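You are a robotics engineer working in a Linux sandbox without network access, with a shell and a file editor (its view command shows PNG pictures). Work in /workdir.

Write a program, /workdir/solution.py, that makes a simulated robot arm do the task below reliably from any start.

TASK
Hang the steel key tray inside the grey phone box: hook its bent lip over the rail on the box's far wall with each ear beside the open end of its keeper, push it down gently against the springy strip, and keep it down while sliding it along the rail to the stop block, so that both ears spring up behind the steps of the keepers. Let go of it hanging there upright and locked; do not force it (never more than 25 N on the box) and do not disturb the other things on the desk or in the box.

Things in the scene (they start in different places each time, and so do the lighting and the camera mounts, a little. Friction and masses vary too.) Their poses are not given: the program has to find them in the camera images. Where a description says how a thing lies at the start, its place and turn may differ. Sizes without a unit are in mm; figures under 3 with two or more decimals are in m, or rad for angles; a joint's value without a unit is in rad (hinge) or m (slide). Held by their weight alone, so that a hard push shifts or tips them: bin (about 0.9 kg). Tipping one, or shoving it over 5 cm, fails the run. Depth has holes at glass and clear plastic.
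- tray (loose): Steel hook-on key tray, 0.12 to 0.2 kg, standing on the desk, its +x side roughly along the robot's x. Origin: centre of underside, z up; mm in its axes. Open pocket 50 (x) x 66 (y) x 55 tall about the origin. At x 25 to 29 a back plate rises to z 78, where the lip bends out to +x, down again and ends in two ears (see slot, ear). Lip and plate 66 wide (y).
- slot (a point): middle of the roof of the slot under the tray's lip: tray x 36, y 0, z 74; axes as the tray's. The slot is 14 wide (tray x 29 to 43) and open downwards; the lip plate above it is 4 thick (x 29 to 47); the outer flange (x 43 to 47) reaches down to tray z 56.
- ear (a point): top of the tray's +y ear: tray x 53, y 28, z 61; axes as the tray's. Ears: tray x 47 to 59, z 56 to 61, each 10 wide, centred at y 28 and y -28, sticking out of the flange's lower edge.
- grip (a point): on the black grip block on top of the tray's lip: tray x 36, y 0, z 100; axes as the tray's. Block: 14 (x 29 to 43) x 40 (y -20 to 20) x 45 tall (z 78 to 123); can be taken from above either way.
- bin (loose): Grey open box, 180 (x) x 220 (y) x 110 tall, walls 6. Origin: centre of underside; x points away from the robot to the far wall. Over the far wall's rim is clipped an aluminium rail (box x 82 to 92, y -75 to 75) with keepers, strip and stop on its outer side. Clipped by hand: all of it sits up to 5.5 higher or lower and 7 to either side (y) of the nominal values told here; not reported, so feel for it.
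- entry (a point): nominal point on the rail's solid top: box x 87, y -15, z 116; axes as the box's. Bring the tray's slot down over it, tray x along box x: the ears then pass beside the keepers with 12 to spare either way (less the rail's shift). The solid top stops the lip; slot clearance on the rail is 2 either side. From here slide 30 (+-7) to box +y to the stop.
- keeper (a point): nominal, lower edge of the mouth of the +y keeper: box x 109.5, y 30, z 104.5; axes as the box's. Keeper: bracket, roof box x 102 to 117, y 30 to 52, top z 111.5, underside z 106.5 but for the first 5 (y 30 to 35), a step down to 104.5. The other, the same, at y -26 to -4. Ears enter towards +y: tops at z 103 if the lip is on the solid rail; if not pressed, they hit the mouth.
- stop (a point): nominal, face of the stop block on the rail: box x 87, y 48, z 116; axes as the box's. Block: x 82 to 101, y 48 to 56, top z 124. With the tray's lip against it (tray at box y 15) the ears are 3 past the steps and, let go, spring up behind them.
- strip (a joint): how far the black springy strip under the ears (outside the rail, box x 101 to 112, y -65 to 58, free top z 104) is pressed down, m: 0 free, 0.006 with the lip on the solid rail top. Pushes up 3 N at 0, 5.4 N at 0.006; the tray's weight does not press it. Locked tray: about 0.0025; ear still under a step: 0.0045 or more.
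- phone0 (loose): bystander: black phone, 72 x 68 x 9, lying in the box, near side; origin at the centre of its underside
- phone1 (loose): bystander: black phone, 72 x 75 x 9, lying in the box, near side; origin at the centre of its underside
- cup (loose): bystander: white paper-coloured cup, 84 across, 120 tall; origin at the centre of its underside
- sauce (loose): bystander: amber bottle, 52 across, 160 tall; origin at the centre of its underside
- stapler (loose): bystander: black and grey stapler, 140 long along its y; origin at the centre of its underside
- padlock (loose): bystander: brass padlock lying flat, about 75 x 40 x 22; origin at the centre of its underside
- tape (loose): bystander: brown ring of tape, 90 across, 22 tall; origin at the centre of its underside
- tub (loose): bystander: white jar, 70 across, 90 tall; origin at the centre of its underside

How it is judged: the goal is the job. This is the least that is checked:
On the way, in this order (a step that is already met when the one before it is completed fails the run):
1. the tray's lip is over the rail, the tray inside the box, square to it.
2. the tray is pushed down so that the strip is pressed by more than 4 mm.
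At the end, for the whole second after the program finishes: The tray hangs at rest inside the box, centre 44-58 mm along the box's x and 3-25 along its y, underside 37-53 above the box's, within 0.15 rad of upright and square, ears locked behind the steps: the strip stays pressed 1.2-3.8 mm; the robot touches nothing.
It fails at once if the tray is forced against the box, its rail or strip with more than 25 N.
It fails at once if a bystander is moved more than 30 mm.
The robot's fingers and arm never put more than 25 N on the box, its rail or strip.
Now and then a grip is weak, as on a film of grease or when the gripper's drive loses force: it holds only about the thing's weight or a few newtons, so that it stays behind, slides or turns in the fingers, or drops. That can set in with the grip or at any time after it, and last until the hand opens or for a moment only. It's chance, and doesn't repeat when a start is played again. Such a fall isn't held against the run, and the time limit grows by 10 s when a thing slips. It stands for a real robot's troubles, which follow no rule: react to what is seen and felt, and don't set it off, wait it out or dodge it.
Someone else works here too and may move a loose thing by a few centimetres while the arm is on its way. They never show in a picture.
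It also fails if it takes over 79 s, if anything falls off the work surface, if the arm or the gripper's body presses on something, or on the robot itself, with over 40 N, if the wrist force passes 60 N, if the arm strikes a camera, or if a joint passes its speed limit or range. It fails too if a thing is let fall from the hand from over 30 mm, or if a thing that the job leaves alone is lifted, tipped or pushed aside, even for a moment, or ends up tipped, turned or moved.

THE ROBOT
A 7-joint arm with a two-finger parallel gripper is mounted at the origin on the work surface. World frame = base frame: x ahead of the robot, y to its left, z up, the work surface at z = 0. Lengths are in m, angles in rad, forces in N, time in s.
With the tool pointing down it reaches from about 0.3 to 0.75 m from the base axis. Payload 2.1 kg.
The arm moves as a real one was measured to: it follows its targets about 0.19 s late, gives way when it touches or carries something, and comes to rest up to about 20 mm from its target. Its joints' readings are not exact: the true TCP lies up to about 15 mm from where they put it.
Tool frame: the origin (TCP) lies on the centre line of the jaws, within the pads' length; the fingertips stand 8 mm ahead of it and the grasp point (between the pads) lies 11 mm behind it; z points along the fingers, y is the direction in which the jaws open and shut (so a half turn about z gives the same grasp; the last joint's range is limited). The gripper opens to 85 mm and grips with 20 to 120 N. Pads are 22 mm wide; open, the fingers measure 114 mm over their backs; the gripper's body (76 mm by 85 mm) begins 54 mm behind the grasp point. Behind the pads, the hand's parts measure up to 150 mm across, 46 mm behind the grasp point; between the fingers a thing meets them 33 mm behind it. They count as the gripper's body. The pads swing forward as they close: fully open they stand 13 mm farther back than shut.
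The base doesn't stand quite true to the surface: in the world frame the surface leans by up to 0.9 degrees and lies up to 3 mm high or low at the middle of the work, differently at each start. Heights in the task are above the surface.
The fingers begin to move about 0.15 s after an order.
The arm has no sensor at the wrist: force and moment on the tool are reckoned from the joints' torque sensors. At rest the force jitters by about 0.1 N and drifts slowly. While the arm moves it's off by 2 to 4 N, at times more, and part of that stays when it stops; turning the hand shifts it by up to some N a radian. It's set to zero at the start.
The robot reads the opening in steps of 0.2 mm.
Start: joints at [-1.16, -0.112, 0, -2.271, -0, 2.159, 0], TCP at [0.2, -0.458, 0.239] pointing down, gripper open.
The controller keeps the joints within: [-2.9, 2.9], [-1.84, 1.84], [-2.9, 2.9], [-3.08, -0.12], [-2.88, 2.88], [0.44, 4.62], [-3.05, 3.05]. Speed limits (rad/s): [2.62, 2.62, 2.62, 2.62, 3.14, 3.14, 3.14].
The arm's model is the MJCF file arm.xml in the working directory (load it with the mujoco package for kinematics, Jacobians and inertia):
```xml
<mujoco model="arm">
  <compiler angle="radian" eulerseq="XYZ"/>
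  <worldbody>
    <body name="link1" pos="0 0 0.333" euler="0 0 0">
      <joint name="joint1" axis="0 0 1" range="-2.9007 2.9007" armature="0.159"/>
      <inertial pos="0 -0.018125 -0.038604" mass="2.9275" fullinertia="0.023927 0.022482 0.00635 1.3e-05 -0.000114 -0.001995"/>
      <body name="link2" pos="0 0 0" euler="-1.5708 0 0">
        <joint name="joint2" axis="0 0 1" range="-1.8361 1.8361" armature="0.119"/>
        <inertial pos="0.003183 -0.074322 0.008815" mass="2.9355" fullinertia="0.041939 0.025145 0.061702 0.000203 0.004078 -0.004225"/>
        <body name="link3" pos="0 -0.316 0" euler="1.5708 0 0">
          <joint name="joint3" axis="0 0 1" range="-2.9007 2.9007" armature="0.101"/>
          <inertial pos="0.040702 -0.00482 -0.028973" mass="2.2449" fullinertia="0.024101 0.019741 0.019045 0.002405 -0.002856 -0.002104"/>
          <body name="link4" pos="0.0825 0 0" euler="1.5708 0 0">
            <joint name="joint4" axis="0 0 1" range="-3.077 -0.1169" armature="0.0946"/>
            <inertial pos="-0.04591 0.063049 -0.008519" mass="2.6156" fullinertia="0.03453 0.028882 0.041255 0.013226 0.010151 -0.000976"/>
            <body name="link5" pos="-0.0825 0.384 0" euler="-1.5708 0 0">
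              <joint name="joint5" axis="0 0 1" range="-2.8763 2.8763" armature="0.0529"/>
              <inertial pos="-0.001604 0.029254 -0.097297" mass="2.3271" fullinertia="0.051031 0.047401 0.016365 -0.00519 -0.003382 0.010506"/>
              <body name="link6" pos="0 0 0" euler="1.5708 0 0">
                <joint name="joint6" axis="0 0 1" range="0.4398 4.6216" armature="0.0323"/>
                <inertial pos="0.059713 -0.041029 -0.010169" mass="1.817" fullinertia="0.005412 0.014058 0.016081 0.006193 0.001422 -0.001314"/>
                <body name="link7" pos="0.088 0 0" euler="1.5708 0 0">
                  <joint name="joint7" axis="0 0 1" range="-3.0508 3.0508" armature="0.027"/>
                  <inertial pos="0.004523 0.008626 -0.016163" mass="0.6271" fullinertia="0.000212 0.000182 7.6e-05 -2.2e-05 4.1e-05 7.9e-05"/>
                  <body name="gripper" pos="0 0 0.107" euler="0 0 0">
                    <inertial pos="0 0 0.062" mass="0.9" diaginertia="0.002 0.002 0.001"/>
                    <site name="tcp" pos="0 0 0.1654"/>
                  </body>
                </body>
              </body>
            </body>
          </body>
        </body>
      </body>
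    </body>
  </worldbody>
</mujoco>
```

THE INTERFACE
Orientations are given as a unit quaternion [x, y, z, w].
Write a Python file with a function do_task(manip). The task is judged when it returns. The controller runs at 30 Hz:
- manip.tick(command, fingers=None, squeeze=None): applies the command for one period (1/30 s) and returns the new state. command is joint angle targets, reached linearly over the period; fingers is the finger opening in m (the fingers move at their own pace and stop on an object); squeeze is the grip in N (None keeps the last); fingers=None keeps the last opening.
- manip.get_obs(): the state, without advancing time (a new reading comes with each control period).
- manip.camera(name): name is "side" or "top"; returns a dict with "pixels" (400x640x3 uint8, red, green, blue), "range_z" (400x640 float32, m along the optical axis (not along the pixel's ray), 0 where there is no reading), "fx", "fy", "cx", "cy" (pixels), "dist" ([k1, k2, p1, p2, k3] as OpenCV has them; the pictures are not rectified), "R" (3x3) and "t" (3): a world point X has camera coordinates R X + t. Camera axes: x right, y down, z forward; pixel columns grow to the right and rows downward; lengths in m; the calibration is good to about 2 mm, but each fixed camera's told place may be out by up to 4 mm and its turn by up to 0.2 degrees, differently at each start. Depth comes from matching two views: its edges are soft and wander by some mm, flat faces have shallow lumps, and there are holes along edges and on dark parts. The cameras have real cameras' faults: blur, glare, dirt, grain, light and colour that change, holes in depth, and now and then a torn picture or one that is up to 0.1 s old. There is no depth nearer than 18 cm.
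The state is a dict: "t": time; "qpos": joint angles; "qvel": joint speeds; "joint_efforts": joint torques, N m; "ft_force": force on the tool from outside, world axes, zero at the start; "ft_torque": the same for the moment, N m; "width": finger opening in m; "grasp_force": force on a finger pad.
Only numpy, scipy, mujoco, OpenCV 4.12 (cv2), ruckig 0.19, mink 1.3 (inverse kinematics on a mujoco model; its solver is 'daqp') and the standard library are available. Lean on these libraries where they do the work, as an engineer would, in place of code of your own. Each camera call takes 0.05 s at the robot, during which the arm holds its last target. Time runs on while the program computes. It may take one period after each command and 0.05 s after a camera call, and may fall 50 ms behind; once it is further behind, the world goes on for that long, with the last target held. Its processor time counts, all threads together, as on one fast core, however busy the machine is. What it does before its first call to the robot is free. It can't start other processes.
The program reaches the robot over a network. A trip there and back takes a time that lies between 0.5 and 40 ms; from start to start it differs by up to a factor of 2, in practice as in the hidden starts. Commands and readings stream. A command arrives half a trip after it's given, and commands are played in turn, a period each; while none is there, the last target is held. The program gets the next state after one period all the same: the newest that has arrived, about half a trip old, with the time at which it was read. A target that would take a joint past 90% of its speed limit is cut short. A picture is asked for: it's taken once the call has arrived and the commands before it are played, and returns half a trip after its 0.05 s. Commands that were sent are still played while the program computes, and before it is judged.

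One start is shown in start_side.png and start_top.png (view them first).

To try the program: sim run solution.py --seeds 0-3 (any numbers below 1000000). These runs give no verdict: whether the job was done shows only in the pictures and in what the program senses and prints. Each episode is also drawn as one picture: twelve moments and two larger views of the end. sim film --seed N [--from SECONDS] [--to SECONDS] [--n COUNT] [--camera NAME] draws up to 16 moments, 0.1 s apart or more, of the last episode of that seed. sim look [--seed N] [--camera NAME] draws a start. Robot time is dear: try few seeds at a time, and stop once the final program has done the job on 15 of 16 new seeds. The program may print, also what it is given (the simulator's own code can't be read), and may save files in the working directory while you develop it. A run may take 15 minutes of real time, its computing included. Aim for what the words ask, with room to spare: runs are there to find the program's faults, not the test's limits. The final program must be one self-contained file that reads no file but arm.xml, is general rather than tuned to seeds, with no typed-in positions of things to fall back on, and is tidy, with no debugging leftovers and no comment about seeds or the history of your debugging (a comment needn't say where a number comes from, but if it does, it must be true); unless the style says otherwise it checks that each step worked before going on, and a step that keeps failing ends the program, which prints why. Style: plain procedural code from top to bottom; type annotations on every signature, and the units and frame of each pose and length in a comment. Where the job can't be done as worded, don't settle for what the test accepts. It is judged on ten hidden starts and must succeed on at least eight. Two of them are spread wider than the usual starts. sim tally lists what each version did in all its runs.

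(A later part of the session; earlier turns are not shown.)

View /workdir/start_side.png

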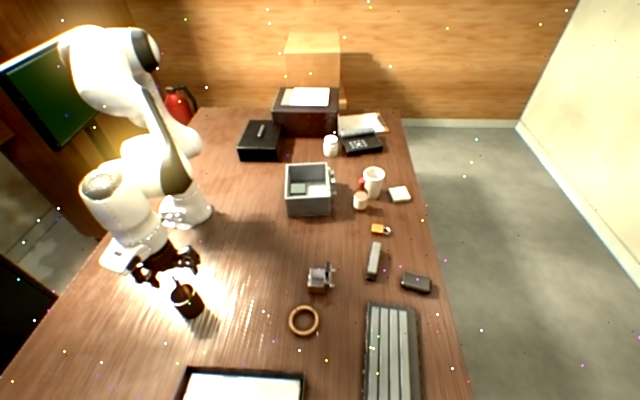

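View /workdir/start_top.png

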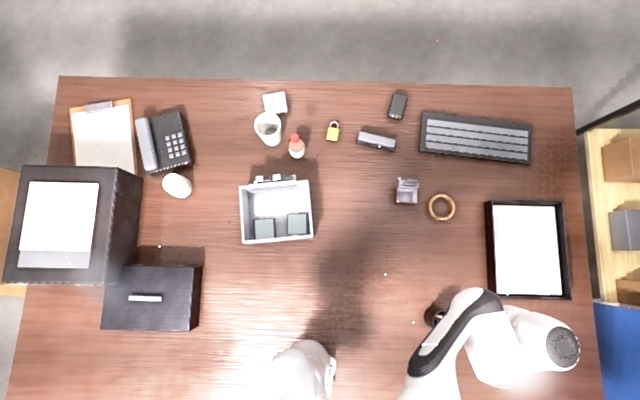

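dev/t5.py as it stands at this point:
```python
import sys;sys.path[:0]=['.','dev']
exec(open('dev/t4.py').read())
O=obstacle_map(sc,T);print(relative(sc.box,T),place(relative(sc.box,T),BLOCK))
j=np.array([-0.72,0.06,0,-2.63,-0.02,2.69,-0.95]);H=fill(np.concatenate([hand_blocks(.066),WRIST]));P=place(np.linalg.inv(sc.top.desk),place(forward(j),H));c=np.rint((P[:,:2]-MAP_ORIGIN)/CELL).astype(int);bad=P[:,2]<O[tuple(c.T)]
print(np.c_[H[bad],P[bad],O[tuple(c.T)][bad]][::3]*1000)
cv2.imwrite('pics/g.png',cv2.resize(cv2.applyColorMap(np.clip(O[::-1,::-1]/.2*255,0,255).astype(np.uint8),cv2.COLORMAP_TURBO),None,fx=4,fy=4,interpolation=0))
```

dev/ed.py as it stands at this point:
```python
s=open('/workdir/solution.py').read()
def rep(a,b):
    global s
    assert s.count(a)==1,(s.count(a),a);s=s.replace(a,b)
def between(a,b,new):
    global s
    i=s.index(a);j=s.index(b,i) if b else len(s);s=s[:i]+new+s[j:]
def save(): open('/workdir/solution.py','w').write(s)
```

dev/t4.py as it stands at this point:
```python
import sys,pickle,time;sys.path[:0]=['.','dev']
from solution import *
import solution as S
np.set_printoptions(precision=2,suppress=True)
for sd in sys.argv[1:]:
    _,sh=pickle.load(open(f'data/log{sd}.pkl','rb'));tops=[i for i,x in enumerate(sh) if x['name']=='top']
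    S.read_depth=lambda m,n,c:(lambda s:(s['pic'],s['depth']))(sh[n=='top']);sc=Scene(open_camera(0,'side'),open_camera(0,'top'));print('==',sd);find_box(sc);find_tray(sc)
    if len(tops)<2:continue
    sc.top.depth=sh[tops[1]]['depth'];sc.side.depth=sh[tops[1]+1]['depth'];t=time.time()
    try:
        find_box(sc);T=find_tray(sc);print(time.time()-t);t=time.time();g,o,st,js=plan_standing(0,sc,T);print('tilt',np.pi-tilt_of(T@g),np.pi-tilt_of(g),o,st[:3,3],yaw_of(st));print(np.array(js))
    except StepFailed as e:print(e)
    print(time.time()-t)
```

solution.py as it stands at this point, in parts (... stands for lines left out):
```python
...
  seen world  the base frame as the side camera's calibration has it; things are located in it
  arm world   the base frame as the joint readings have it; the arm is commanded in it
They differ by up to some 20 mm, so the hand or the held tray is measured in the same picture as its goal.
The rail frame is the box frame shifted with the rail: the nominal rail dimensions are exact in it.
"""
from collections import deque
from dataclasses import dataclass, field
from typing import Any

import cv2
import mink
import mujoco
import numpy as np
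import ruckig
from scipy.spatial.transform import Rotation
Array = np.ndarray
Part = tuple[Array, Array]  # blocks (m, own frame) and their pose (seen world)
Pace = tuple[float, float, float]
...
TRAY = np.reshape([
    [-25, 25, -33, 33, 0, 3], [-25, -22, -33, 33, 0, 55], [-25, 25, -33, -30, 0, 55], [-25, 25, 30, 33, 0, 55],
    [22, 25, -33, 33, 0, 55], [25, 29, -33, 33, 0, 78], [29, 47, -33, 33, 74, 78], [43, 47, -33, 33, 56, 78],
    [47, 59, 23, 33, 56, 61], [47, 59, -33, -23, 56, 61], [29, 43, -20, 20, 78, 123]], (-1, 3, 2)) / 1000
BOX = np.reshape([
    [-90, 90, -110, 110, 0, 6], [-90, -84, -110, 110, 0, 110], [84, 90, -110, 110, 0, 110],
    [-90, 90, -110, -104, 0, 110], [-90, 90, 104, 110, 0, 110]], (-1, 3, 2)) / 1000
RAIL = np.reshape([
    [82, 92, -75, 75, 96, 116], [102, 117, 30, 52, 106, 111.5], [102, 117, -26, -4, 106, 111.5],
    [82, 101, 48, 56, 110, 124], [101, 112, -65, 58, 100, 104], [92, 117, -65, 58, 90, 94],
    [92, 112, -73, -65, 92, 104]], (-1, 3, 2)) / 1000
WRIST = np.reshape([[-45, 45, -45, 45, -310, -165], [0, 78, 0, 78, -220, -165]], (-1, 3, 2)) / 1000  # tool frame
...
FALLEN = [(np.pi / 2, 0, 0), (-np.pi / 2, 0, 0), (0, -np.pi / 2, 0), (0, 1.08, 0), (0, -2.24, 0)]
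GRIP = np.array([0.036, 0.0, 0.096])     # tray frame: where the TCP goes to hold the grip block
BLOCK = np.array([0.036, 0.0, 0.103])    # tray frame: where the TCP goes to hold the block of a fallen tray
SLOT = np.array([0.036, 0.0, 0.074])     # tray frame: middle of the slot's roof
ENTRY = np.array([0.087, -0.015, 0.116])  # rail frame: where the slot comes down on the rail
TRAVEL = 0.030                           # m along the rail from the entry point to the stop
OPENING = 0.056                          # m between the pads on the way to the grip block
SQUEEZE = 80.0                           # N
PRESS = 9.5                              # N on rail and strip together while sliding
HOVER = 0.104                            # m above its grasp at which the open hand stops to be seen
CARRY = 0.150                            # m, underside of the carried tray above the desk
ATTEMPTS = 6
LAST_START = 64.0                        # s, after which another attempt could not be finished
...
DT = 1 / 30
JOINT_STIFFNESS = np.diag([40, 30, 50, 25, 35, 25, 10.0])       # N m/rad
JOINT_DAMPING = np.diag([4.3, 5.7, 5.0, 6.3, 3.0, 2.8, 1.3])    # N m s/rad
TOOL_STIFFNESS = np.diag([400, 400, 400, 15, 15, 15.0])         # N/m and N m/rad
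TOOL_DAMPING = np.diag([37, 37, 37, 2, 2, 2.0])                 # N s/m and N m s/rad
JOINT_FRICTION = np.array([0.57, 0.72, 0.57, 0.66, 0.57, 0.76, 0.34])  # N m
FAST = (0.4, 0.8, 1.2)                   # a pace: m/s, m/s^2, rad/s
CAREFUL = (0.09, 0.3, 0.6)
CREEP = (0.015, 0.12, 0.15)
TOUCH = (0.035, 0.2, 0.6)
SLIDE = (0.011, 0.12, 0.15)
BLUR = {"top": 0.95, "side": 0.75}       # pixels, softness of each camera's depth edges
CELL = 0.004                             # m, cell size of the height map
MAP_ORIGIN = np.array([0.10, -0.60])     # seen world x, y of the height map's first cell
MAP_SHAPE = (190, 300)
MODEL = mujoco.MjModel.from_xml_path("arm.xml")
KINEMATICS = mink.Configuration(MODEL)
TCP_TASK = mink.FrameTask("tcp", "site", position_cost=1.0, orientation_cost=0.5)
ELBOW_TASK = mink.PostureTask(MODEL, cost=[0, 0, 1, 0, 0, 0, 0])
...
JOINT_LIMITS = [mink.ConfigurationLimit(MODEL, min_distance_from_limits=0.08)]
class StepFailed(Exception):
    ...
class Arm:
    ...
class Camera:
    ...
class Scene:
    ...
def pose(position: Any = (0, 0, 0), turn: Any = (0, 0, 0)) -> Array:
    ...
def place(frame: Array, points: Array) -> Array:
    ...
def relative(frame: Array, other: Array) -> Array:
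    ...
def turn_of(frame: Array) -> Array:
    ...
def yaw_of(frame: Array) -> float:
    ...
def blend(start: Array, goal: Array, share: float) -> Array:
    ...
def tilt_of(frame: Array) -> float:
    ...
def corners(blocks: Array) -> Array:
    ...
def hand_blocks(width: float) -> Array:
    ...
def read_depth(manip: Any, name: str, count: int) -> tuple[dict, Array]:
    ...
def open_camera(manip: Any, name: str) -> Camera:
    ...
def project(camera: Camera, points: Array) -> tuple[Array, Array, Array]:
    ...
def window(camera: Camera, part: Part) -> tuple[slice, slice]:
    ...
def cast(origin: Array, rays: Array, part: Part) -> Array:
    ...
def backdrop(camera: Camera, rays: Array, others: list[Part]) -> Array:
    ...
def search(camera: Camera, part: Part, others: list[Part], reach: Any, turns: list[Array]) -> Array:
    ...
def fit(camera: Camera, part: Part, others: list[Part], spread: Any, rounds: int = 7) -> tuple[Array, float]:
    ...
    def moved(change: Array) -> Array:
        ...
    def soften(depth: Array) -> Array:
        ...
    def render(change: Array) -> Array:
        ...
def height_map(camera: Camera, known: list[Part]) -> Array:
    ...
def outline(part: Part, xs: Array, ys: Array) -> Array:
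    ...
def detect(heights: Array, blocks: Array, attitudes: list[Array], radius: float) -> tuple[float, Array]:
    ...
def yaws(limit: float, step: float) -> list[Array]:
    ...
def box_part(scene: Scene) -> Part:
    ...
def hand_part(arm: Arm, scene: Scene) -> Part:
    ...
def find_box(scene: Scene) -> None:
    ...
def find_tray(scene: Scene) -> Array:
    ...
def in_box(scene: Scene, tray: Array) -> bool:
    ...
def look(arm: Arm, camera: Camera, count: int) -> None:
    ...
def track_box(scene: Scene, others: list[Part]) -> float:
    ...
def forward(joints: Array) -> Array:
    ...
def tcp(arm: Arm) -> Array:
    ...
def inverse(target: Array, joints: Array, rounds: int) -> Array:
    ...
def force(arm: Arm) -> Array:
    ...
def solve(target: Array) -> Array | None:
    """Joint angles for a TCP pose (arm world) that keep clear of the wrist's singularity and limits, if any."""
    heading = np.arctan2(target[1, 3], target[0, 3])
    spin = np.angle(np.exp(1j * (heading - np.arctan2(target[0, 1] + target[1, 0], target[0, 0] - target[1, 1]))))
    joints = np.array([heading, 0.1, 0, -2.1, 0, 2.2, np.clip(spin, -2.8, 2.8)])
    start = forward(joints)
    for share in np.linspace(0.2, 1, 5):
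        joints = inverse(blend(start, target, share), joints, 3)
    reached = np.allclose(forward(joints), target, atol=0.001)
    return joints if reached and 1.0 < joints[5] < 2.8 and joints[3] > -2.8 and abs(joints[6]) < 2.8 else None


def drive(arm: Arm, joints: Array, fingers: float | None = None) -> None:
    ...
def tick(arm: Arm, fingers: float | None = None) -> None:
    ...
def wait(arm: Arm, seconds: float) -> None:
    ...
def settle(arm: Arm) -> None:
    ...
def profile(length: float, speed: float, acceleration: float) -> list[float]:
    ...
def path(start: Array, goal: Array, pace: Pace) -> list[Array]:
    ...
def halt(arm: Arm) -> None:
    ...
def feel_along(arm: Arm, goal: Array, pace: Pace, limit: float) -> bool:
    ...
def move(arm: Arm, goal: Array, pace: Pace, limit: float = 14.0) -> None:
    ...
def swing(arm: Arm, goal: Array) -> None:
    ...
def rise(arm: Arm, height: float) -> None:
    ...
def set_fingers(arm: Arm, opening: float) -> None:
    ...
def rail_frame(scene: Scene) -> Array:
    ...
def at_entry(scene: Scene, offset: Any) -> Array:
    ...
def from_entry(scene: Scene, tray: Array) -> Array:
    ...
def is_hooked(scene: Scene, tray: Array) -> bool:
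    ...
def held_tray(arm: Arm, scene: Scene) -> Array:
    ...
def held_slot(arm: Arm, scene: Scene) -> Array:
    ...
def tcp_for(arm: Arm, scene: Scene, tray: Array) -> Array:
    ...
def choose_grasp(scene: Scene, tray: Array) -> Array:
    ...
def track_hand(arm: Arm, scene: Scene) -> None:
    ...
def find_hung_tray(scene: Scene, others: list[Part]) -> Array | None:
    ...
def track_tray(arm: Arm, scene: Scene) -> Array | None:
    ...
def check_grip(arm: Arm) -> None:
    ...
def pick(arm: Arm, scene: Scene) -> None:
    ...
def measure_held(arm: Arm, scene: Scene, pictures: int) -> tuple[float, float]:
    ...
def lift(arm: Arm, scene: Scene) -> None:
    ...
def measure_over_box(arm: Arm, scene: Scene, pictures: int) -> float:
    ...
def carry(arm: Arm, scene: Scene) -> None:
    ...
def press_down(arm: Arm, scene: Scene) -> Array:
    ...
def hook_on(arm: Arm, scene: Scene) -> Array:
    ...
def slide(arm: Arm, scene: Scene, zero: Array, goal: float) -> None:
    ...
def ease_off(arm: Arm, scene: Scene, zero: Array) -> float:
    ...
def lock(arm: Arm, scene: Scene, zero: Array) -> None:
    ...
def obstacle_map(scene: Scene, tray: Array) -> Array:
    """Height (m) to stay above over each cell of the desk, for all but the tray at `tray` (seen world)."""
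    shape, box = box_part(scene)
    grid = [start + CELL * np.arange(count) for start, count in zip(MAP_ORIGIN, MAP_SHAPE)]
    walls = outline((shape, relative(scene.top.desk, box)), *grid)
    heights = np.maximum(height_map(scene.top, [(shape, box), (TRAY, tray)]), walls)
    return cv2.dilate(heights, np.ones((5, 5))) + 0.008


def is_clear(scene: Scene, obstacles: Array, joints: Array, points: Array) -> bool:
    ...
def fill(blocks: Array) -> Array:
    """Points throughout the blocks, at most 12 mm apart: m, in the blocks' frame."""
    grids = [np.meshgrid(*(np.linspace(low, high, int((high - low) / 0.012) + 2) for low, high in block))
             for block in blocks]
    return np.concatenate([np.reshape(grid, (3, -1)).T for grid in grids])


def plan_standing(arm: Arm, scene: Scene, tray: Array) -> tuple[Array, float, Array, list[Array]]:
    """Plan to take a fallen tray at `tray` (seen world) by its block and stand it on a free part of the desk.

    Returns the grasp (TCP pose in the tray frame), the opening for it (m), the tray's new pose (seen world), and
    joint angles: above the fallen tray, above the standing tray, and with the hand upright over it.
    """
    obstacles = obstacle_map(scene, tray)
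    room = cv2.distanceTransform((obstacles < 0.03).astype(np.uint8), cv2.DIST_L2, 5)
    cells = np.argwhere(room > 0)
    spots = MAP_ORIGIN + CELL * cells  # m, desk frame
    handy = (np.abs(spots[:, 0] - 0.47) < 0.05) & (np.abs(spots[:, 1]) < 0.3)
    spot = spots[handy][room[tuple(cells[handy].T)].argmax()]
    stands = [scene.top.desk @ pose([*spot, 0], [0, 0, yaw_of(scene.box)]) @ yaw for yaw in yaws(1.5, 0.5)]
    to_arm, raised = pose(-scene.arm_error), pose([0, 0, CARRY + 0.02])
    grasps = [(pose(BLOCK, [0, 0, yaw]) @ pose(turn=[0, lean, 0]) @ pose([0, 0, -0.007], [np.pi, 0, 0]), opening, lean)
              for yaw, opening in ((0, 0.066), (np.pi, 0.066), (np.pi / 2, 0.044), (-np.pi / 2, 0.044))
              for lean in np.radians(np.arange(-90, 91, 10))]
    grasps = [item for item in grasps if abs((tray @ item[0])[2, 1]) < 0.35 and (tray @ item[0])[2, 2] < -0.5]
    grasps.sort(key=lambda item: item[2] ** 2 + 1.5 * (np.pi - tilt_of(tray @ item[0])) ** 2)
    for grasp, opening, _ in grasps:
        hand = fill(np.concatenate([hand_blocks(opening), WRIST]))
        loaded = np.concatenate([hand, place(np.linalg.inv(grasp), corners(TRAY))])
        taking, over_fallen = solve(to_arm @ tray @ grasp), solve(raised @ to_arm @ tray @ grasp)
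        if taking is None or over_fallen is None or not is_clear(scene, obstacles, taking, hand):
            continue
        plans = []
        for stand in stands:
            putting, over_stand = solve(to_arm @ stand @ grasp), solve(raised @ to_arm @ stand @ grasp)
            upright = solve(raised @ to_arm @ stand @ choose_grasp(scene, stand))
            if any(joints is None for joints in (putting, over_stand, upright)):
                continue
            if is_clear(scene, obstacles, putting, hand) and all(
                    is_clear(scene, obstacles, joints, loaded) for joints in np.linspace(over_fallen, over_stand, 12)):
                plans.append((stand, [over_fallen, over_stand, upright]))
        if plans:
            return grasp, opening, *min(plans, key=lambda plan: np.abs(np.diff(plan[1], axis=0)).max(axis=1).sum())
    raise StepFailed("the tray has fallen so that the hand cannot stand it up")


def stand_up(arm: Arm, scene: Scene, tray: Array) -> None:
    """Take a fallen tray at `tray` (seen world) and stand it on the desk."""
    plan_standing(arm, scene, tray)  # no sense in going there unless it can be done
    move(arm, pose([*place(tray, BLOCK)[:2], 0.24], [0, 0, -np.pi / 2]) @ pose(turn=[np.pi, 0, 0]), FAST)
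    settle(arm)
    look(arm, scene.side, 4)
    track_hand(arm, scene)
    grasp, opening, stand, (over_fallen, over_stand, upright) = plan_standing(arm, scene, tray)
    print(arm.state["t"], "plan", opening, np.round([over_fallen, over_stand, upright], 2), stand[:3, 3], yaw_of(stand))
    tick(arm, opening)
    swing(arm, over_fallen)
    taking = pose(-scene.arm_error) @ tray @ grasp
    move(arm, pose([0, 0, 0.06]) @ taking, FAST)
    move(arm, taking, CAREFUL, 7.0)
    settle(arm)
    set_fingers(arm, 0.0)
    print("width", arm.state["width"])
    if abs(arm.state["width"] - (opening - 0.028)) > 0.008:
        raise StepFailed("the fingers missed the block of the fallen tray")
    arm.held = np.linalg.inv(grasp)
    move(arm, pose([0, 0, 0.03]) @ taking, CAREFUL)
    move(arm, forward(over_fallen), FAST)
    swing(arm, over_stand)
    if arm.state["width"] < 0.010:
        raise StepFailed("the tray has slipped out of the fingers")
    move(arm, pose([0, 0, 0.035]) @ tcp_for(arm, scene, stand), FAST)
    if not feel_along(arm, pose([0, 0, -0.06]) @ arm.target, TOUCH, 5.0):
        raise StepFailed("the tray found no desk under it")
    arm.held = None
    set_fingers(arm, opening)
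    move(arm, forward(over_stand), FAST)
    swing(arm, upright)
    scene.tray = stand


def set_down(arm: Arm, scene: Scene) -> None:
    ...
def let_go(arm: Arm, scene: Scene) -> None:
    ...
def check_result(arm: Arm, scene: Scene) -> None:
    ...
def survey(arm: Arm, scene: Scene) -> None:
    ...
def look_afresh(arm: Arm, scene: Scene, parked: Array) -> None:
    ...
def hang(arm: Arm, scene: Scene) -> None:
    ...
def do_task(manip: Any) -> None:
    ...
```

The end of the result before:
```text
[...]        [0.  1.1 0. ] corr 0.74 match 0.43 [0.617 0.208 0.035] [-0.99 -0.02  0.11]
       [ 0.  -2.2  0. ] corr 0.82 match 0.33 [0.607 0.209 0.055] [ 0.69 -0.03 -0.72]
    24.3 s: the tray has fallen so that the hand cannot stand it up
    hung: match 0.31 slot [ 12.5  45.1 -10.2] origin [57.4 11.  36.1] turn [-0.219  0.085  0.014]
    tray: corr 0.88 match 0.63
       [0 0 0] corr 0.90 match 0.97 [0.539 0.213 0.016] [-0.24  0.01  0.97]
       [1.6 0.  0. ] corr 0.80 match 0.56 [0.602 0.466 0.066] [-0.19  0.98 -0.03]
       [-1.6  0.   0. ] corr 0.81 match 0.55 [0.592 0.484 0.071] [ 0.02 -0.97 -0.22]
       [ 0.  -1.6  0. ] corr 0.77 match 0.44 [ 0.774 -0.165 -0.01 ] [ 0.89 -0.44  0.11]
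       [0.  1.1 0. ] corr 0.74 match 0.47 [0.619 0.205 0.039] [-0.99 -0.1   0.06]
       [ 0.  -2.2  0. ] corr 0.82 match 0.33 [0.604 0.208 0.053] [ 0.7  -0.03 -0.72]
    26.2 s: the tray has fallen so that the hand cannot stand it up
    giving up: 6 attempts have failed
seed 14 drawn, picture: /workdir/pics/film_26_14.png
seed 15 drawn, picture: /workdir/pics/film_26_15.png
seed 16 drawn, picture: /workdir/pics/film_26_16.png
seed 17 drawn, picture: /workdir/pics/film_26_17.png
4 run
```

```bash
cd /workdir; cat > dev/t5.py <<'E'
import sys;sys.path[:0]=['.','dev']
exec(open('dev/t4.py').read())
O=obstacle_map(sc,T);print('block in box',place(relative(sc.box,T),BLOCK)*1000,yaw_of(relative(sc.box,T)))
for yaw,op in((0,.066),(np.pi,.066),(np.pi/2,.044)):
  for lean in np.radians(np.arange(-90,91,10)):
    g=pose(BLOCK,[0,0,yaw])@pose(turn=[0,lean,0])@pose([0,0,-.007],[np.pi,0,0]);G=T@g
    if abs(G[2,1])>.35 or G[2,2]>-.75:continue
    H=fill(np.concatenate([hand_blocks(op),WRIST]));P=place(np.linalg.inv(sc.top.desk),place(G,H));c=np.rint((P[:,:2]-MAP_ORIGIN)/CELL).astype(int);d=P[:,2]-O[tuple(c.T)];k=d.argmin();j=solve(G)
    print(round(yaw,1),round(np.degrees(lean)),'tilt',round(np.degrees(np.pi-tilt_of(G))),'clear',round(d[k]*1e3),(H[k]*1e3).round(),(place(relative(sc.box,G),H[k])*1e3).round(),j if j is None else (j,is_clear(sc,O,j,H)))
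E
for s in 13 15 16 17; do python dev/t5.py $s | sed -n '/block in box/,$p'; done
```

```text
block in box [-36.12 -25.78  66.99] 2.344104776059353
0 50 tilt 40 clear -38 [-13. -59. -37.] [-86.  18.  80.] (array([-0.92,  0.08,  0.  , -2.67,  1.48,  2.51, -2.52]), False)
0 60 tilt 30 clear -33 [-13. -59. -37.] [-83.  19.  85.] (array([-0.81,  0.05,  0.  , -2.67,  1.29,  2.68, -2.26]), False)
0 70 tilt 20 clear -29 [-13. -59. -37.] [-80.  21.  89.] (array([-0.74,  0.04, -0.  , -2.69,  0.94,  2.79, -1.87]), False)
0 80 tilt 10 clear -20 [-19. -43. -43.] [-76.   5.  98.] None
0 90 tilt 1 clear 32 [ 11. -43.   1.] [-42.  18.  58.] (array([-0.72,  0.06, -0.  , -2.63, -0.02,  2.69, -0.95]), True)
3.1 -90 tilt 1 clear 32 [-11.  43.   1.] [-42.  18.  58.] (array([-0.72,  0.06, -0.  , -2.63, -0.02,  2.69,  2.19]), True)
3.1 -80 tilt 10 clear -20 [ 19.  43. -43.] [-76.   5.  98.] None
3.1 -70 tilt 20 clear -29 [ 13.  59. -37.] [-80.  21.  89.] (array([-0.74,  0.04, -0.  , -2.69,  0.94,  2.79,  1.27]), False)
3.1 -60 tilt 30 clear -33 [ 13.  59. -37.] [-83.  19.  85.] (array([-0.81,  0.05,  0.  , -2.67,  1.29,  2.68,  0.88]), False)
3.1 -50 tilt 40 clear -38 [ 13.  59. -37.] [-86.  18.  80.] (array([-0.92,  0.08,  0.  , -2.67,  1.48,  2.51,  0.62]), False)
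block in box [ 69.33 -18.19 100.16] -0.08662971339330201
0 -60 tilt 41 clear -25 [  0. -43.   1.] [78. 24. 93.] (array([ 0.63,  0.38, -0.  , -2.14, -1.31,  2.53,  2.1 ]), False)
0 -50 tilt 31 clear -26 [  0. -43.   1.] [77. 24. 92.] (array([ 0.58,  0.37, -0.  , -2.12, -0.99,  2.61,  1.78]), False)
0 -40 tilt 21 clear -27 [  0. -43.   1.] [76. 24. 92.] (array([ 0.56,  0.38,  0.  , -2.09, -0.62,  2.61,  1.42]), False)
0 -30 tilt 11 clear -27 [  0. -43.   1.] [74. 24. 91.] (array([ 0.54,  0.4 ,  0.  , -2.02, -0.28,  2.52,  1.11]), False)
0 -20 tilt 1 clear -27 [ 11. -43.   1.] [84. 24. 91.] (array([ 0.51,  0.45,  0.  , -1.91, -0.03,  2.36,  0.89]), False)
0 -10 tilt 9 clear -29 [ 11. -43.   1.] [82. 24. 90.] (array([ 0.47,  0.52,  0.  , -1.77,  0.13,  2.17,  0.75]), False)
0 0 tilt 19 clear -31 [ 11. -43.   1.] [81. 24. 88.] (array([ 0.43,  0.62,  0.  , -1.6 ,  0.24,  1.96,  0.66]), False)
0 10 tilt 29 clear -32 [ 11. -43.   1.] [78. 24. 87.] (array([ 0.38,  0.74,  0.  , -1.4 ,  0.32,  1.74,  0.61]), False)
0 20 tilt 39 clear -33 [ 11. -43.   1.] [76. 24. 86.] (array([ 0.34,  0.9 ,  0.  , -1.16,  0.4 ,  1.51,  0.6 ]), False)
3.1 -20 tilt 39 clear -33 [-11.  43.   1.] [76. 24. 86.] (array([ 0.34,  0.9 ,  0.  , -1.16,  0.4 ,  1.51, -2.54]), False)
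3.1 -10 tilt 29 clear -32 [-11.  43.   1.] [78. 24. 87.] (array([ 0.38,  0.74,  0.  , -1.4 ,  0.32,  1.74, -2.53]), False)
3.1 0 tilt 19 clear -31 [-11.  43.   1.] [81. 24. 88.] (array([ 0.43,  0.62,  0.  , -1.6 ,  0.24,  1.96, -2.48]), False)
3.1 10 tilt 9 clear -29 [-11.  43.   1.] [82. 24. 90.] (array([ 0.47,  0.52,  0.  , -1.77,  0.13,  2.17, -2.4 ]), False)
3.1 20 tilt 1 clear -27 [-11.  43.   1.] [84. 24. 91.] (array([ 0.51,  0.45,  0.  , -1.91, -0.03,  2.36, -2.25]), False)
3.1 30 tilt 11 clear -27 [ 0. 43.  1.] [74. 24. 91.] (array([ 0.54,  0.4 ,  0.  , -2.02, -0.28,  2.52, -2.03]), False)
3.1 40 tilt 21 clear -27 [ 0. 43.  1.] [76. 24. 92.] (array([ 0.56,  0.38,  0.  , -2.09, -0.62,  2.61, -1.72]), False)
3.1 50 tilt 31 clear -26 [ 0. 43.  1.] [77. 24. 92.] (array([ 0.58,  0.37, -0.  , -2.12, -0.99,  2.61, -1.36]), False)
3.1 60 tilt 41 clear -25 [ 0. 43.  1.] [78. 24. 93.] (array([ 0.63,  0.38, -0.  , -2.14, -1.31,  2.53, -1.05]), False)
1.6 -30 tilt 34 clear -44 [-11.  32.   6.] [ 94. -24.  74.] (array([ 0.35,  0.45,  0.  , -1.98,  0.88,  2.33, -1.44]), False)
1.6 -20 tilt 27 clear -43 [-11.  32.   6.] [ 94. -27.  75.] (array([ 0.37,  0.48,  0.  , -1.89,  0.62,  2.26, -1.22]), False)
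1.6 -10 tilt 21 clear -42 [-11.  32.   6.] [ 94. -29.  76.] (array([ 0.4 ,  0.54,  0.  , -1.76,  0.41,  2.13, -1.04]), False)
1.6 0 tilt 19 clear -41 [11. 32.  6.] [ 96. -10.  78.] (array([ 0.43,  0.62,  0.  , -1.6 ,  0.24,  1.96, -0.91]), False)
1.6 10 tilt 22 clear -43 [11. 32.  6.] [ 96. -12.  76.] (array([ 0.47,  0.73,  0.  , -1.4 ,  0.11,  1.77, -0.82]), False)
1.6 20 tilt 28 clear -44 [11. 32.  6.] [ 95. -15.  75.] (array([ 0.51,  0.87, -0.  , -1.16, -0.  ,  1.55, -0.77]), False)
1.6 30 tilt 35 clear -44 [11. 32.  6.] [ 94. -18.  74.] (array([ 0.55,  1.09, -0.  , -0.79, -0.1 ,  1.27, -0.76]), False)
block in box [-31.45 -55.26  67.06] 2.34512846777563
0 50 tilt 40 clear -64 [-11.  43.   1.] [-30. -98.  54.] (array([-0.53, -0.03, -0.  , -2.79,  2.21,  2.73, -2.69]), False)
0 60 tilt 30 clear -63 [-11.  43.   1.] [-33. -99.  55.] None
0 70 tilt 20 clear -62 [-11.  43.   1.] [-35. -99.  56.] None
0 80 tilt 10 clear -61 [-11.  43.   1.] [-37. -99.  57.] None
0 90 tilt 1 clear -59 [-11.  43.   1.] [-38. -99.  59.] (array([-0.47, -0.01, -0.  , -2.71, -0.03,  2.72, -0.46]), False)
3.1 -90 tilt 1 clear -59 [ 11. -43.   1.] [-38. -99.  59.] (array([-0.47, -0.01, -0.  , -2.71, -0.03,  2.72,  2.68]), False)
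3.1 -80 tilt 10 clear -61 [ 11. -43.   1.] [-37. -99.  57.] None
3.1 -70 tilt 20 clear -62 [ 11. -43.   1.] [-35. -99.  56.] None
3.1 -60 tilt 30 clear -63 [ 11. -43.   1.] [-33. -99.  55.] None
3.1 -50 tilt 40 clear -64 [ 11. -43.   1.] [-30. -98.  54.] (array([-0.53, -0.03, -0.  , -2.79,  2.21,  2.73,  0.45]), False)
block in box [ 68.52  -5.41 102.64] -0.03720344909955239
0 -50 tilt 36 clear -27 [  0. -33.   1.] [75. 27. 96.] None
0 -40 tilt 26 clear -28 [  0. -43.   1.] [74. 37. 95.] None
0 -30 tilt 16 clear -25 [11. 43.  1.] [ 80. -49.  98.] (array([ 0.34,  0.35,  0.  , -2.15, -0.29,  2.74,  0.72]), False)
0 -20 tilt 6 clear -28 [11. 43.  1.] [ 79. -49.  96.] (array([ 0.34,  0.4 ,  0.  , -2.  , -0.06,  2.5 ,  0.5 ]), False)
0 -10 tilt 4 clear -30 [11. 43.  1.] [ 77. -49.  94.] (array([ 0.32,  0.48, -0.  , -1.82,  0.05,  2.25,  0.4 ]), False)
0 0 tilt 14 clear -31 [11. 43.  1.] [ 76. -49.  92.] (array([ 0.29,  0.6 ,  0.  , -1.61,  0.12,  1.99,  0.35]), False)
0 10 tilt 24 clear -33 [ 11. -43.   1.] [77. 37. 91.] (array([ 0.27,  0.75,  0.  , -1.35,  0.16,  1.72,  0.33]), False)
0 20 tilt 34 clear -34 [ 11. -33.   1.] [74. 27. 90.] (array([ 0.24,  0.96,  0.  , -1.  ,  0.21,  1.41,  0.33]), False)
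3.1 -20 tilt 34 clear -34 [-11.  33.   1.] [74. 27. 90.] None
3.1 -10 tilt 24 clear -33 [-11.  43.   1.] [77. 37. 91.] None
3.1 0 tilt 14 clear -31 [-11. -43.   1.] [ 76. -49.  92.] (array([ 0.29,  0.6 ,  0.  , -1.61,  0.12,  1.99, -2.79]), False)
3.1 10 tilt 4 clear -30 [-11. -43.   1.] [ 77. -49.  94.] (array([ 0.32,  0.48, -0.  , -1.82,  0.05,  2.25, -2.74]), False)
3.1 20 tilt 6 clear -28 [-11. -43.   1.] [ 79. -49.  96.] (array([ 0.34,  0.4 ,  0.  , -2.  , -0.06,  2.5 , -2.64]), False)
3.1 30 tilt 16 clear -25 [-11. -43.   1.] [ 80. -49.  98.] (array([ 0.34,  0.35,  0.  , -2.15, -0.29,  2.74, -2.43]), False)
3.1 40 tilt 26 clear -28 [ 0. 43.  1.] [74. 37. 95.] None
3.1 50 tilt 36 clear -27 [ 0. 33.  1.] [75. 27. 96.] None
1.6 -30 tilt 33 clear -45 [-11.  32.   6.] [ 95. -10.  79.] (array([ 0.15,  0.52,  0.  , -1.82,  0.7 ,  2.14, -1.69]), False)
1.6 -20 tilt 25 clear -44 [-11.  32.   6.] [ 95. -12.  79.] (array([ 0.19,  0.53,  0.  , -1.77,  0.5 ,  2.13, -1.52]), False)
1.6 -10 tilt 18 clear -43 [-11.  32.   6.] [ 96. -15.  81.] (array([ 0.24,  0.56,  0.  , -1.7 ,  0.3 ,  2.08, -1.36]), False)
1.6 0 tilt 14 clear -41 [ 0. 32.  6.] [96. -6. 82.] (array([ 0.29,  0.6 ,  0.  , -1.61,  0.12,  1.99, -1.22]), False)
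1.6 10 tilt 17 clear -43 [11. 32.  6.] [96.  2. 81.] (array([ 0.35,  0.66, -0.  , -1.5 , -0.04,  1.87, -1.11]), False)
1.6 20 tilt 24 clear -44 [11. 32.  6.] [96. -0. 79.] (array([ 0.4 ,  0.74, -0.  , -1.38, -0.18,  1.74, -1.03]), False)
1.6 30 tilt 32 clear -45 [11. 32.  6.] [96. -3. 79.] (array([ 0.46,  0.84, -0.  , -1.23, -0.3 ,  1.59, -0.98]), False)
1.6 40 tilt 41 clear -45 [11. 32.  6.] [95. -6. 78.] (array([ 0.51,  0.96, -0.  , -1.07, -0.42,  1.43, -0.96]), False)
```

```bash
cd /workdir; python - <<'E'
import sys;sys.path.insert(0,'dev')
from ed import *
rep('''    heights = np.maximum(height_map(scene.top, [(shape, box), (TRAY, tray)]), walls)
    return cv2.dilate(heights, np.ones((5, 5))) + 0.008
''','''    others = height_map(scene.top, [(shape, box), (TRAY, tray)])
    return np.maximum(cv2.dilate(others, np.ones((7, 7))) + 0.012, walls + 0.004)
''')
rep("outline((shape, relative(scene.top.desk, box)), *grid)","outline((shape + [-0.003, 0.003], relative(scene.top.desk, box)), *grid)")
rep("1.0 < joints[5] < 2.8 and joints[3] > -2.8","0.7 < joints[5] < 2.9 and joints[3] > -2.85")
between("    grasps = [(pose(BLOCK","        hand = fill(","    for grasp, opening in fallen_grasps(tray):\n")
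rep("def plan_standing(",'''def fallen_grasps(tray: Array) -> list[tuple[Array, float]]:
    """Ways to take the block of a tray lying at `tray` (seen world), the best first: TCP pose in the tray frame and
    opening (m). The jaws are about level, and the hand leans from the block's axis so that it comes from above."""
    # Turn about the block's axis (rad), opening (m), shift along the tray's x (m), and a cost for cramped variants.
    variants = [(0, 0.066, 0, 0), (0, 0.055, 0, 3), (0, 0.055, -0.006, 4), (np.pi / 2, 0.04, 0, 0)]
    ranked = []
    for (yaw, opening, shift, cost), flip, lean in product(variants, (0, np.pi), np.radians(range(-90, 91, 10))):
        grasp = pose(BLOCK + [shift, 0, 0], [0, 0, yaw + flip]) @ pose(turn=[0, lean, 0])
        grasp = grasp @ pose([0, 0, -0.007], [np.pi, 0, 0])
        slant = np.pi - tilt_of(tray @ grasp)
        if abs((tray @ grasp)[2, 1]) < 0.35 and slant < 1.0:
            ranked.append((cost + lean ** 2 + 1.5 * slant ** 2, grasp, opening))
    return [item[1:] for item in sorted(ranked, key=lambda item: item[0])]


def plan_standing(''')
rep("from typing import Any","from itertools import product\nfrom typing import Any")
rep("yaws(1.5, 0.5)]","yaws(1.6, 0.4)]")
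rep("plan_standing(arm: Arm, scene","plan_standing(scene")
rep("    plan_standing(arm, scene, tray)  #","    plan_standing(scene, tray)  #")
rep("= plan_standing(arm, scene, tray)","= plan_standing(scene, tray)")
rep('if abs(arm.state["width"] - (opening - 0.028)) > 0.008:','if abs(arm.state["width"] - np.abs(grasp[:2, 1]) @ (TRAY[-1, :2, 1] - TRAY[-1, :2, 0])) > 0.005:')
save()
E
sed -i 's/plan_standing(0,sc/plan_standing(sc/' dev/t4.py; OMP_NUM_THREADS=1 python dev/t4.py 11 12 13 15 16 17 | grep -v -e corr -e ^box -e ^rail
```

```text
== 11
0.7466793060302734
tilt 0.35849461592570053 1.2217304763960306 0.066 [ 0.42 -0.14  0.  ] -1.881677984252685
[[ 0.64 -0.18  0.   -2.43 -0.47  2.34  1.41]
 [-0.9   0.17 -0.   -2.15  0.91  1.42  0.66]
 [-0.39 -0.3   0.   -2.4  -0.    2.1  -0.08]]
0.11930990219116211
== 12
0.7323248386383057
tilt 0.38494775297136874 1.2217304763960306 0.04 [0.47 0.16 0.  ] 1.0084775686293266
[[ 0.66  0.45 -0.   -1.63 -0.39  1.92 -1.06]
 [ 0.04  0.69  0.   -1.32  0.68  0.99 -2.49]
 [ 0.37 -0.09  0.   -2.16 -0.01  2.08  0.94]]
0.11250734329223633
== 13
0.7522389888763428
tilt 0.17137208582158436 1.3962634015954634 0.066 [0.45 0.11 0.  ] 1.4596309486165882
[[-0.78 -0.37 -0.   -2.58  0.19  2.3  -1.15]
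 [ 0.75  0.54  0.   -1.69 -0.82  1.07 -0.64]
 [ 0.31 -0.21 -0.   -2.3   0.01  2.08  0.42]]
0.13010883331298828
== 15
0.758354902267456
tilt 0.024153742349016127 0.34906585039886595 0.055 [ 0.42 -0.05 -0.  ] -1.0700454900897236
[[ 0.52  0.23  0.   -1.76 -0.03  2.    0.88]
 [-0.07 -0.44  0.   -2.59 -0.38  2.31  1.24]
 [-0.2  -0.3  -0.   -2.4   0.01  2.1   2.43]]
0.3850593566894531
== 16
0.7340526580810547
the tray has fallen so that the hand cannot stand it up
0.18912887573242188
== 17
0.7041006088256836
tilt 0.07069838358323643 0.1745329251994323 0.055 [ 0.42 -0.2  -0.  ] -1.2810784295065059
[[ 0.32  0.28 -0.   -1.67  0.04  1.89  0.42]
 [-0.45 -0.24  0.   -2.38 -0.15  2.24  0.92]
 [-0.51 -0.15 -0.   -2.25  0.01  2.09  2.34]]
0.3810443878173828
```

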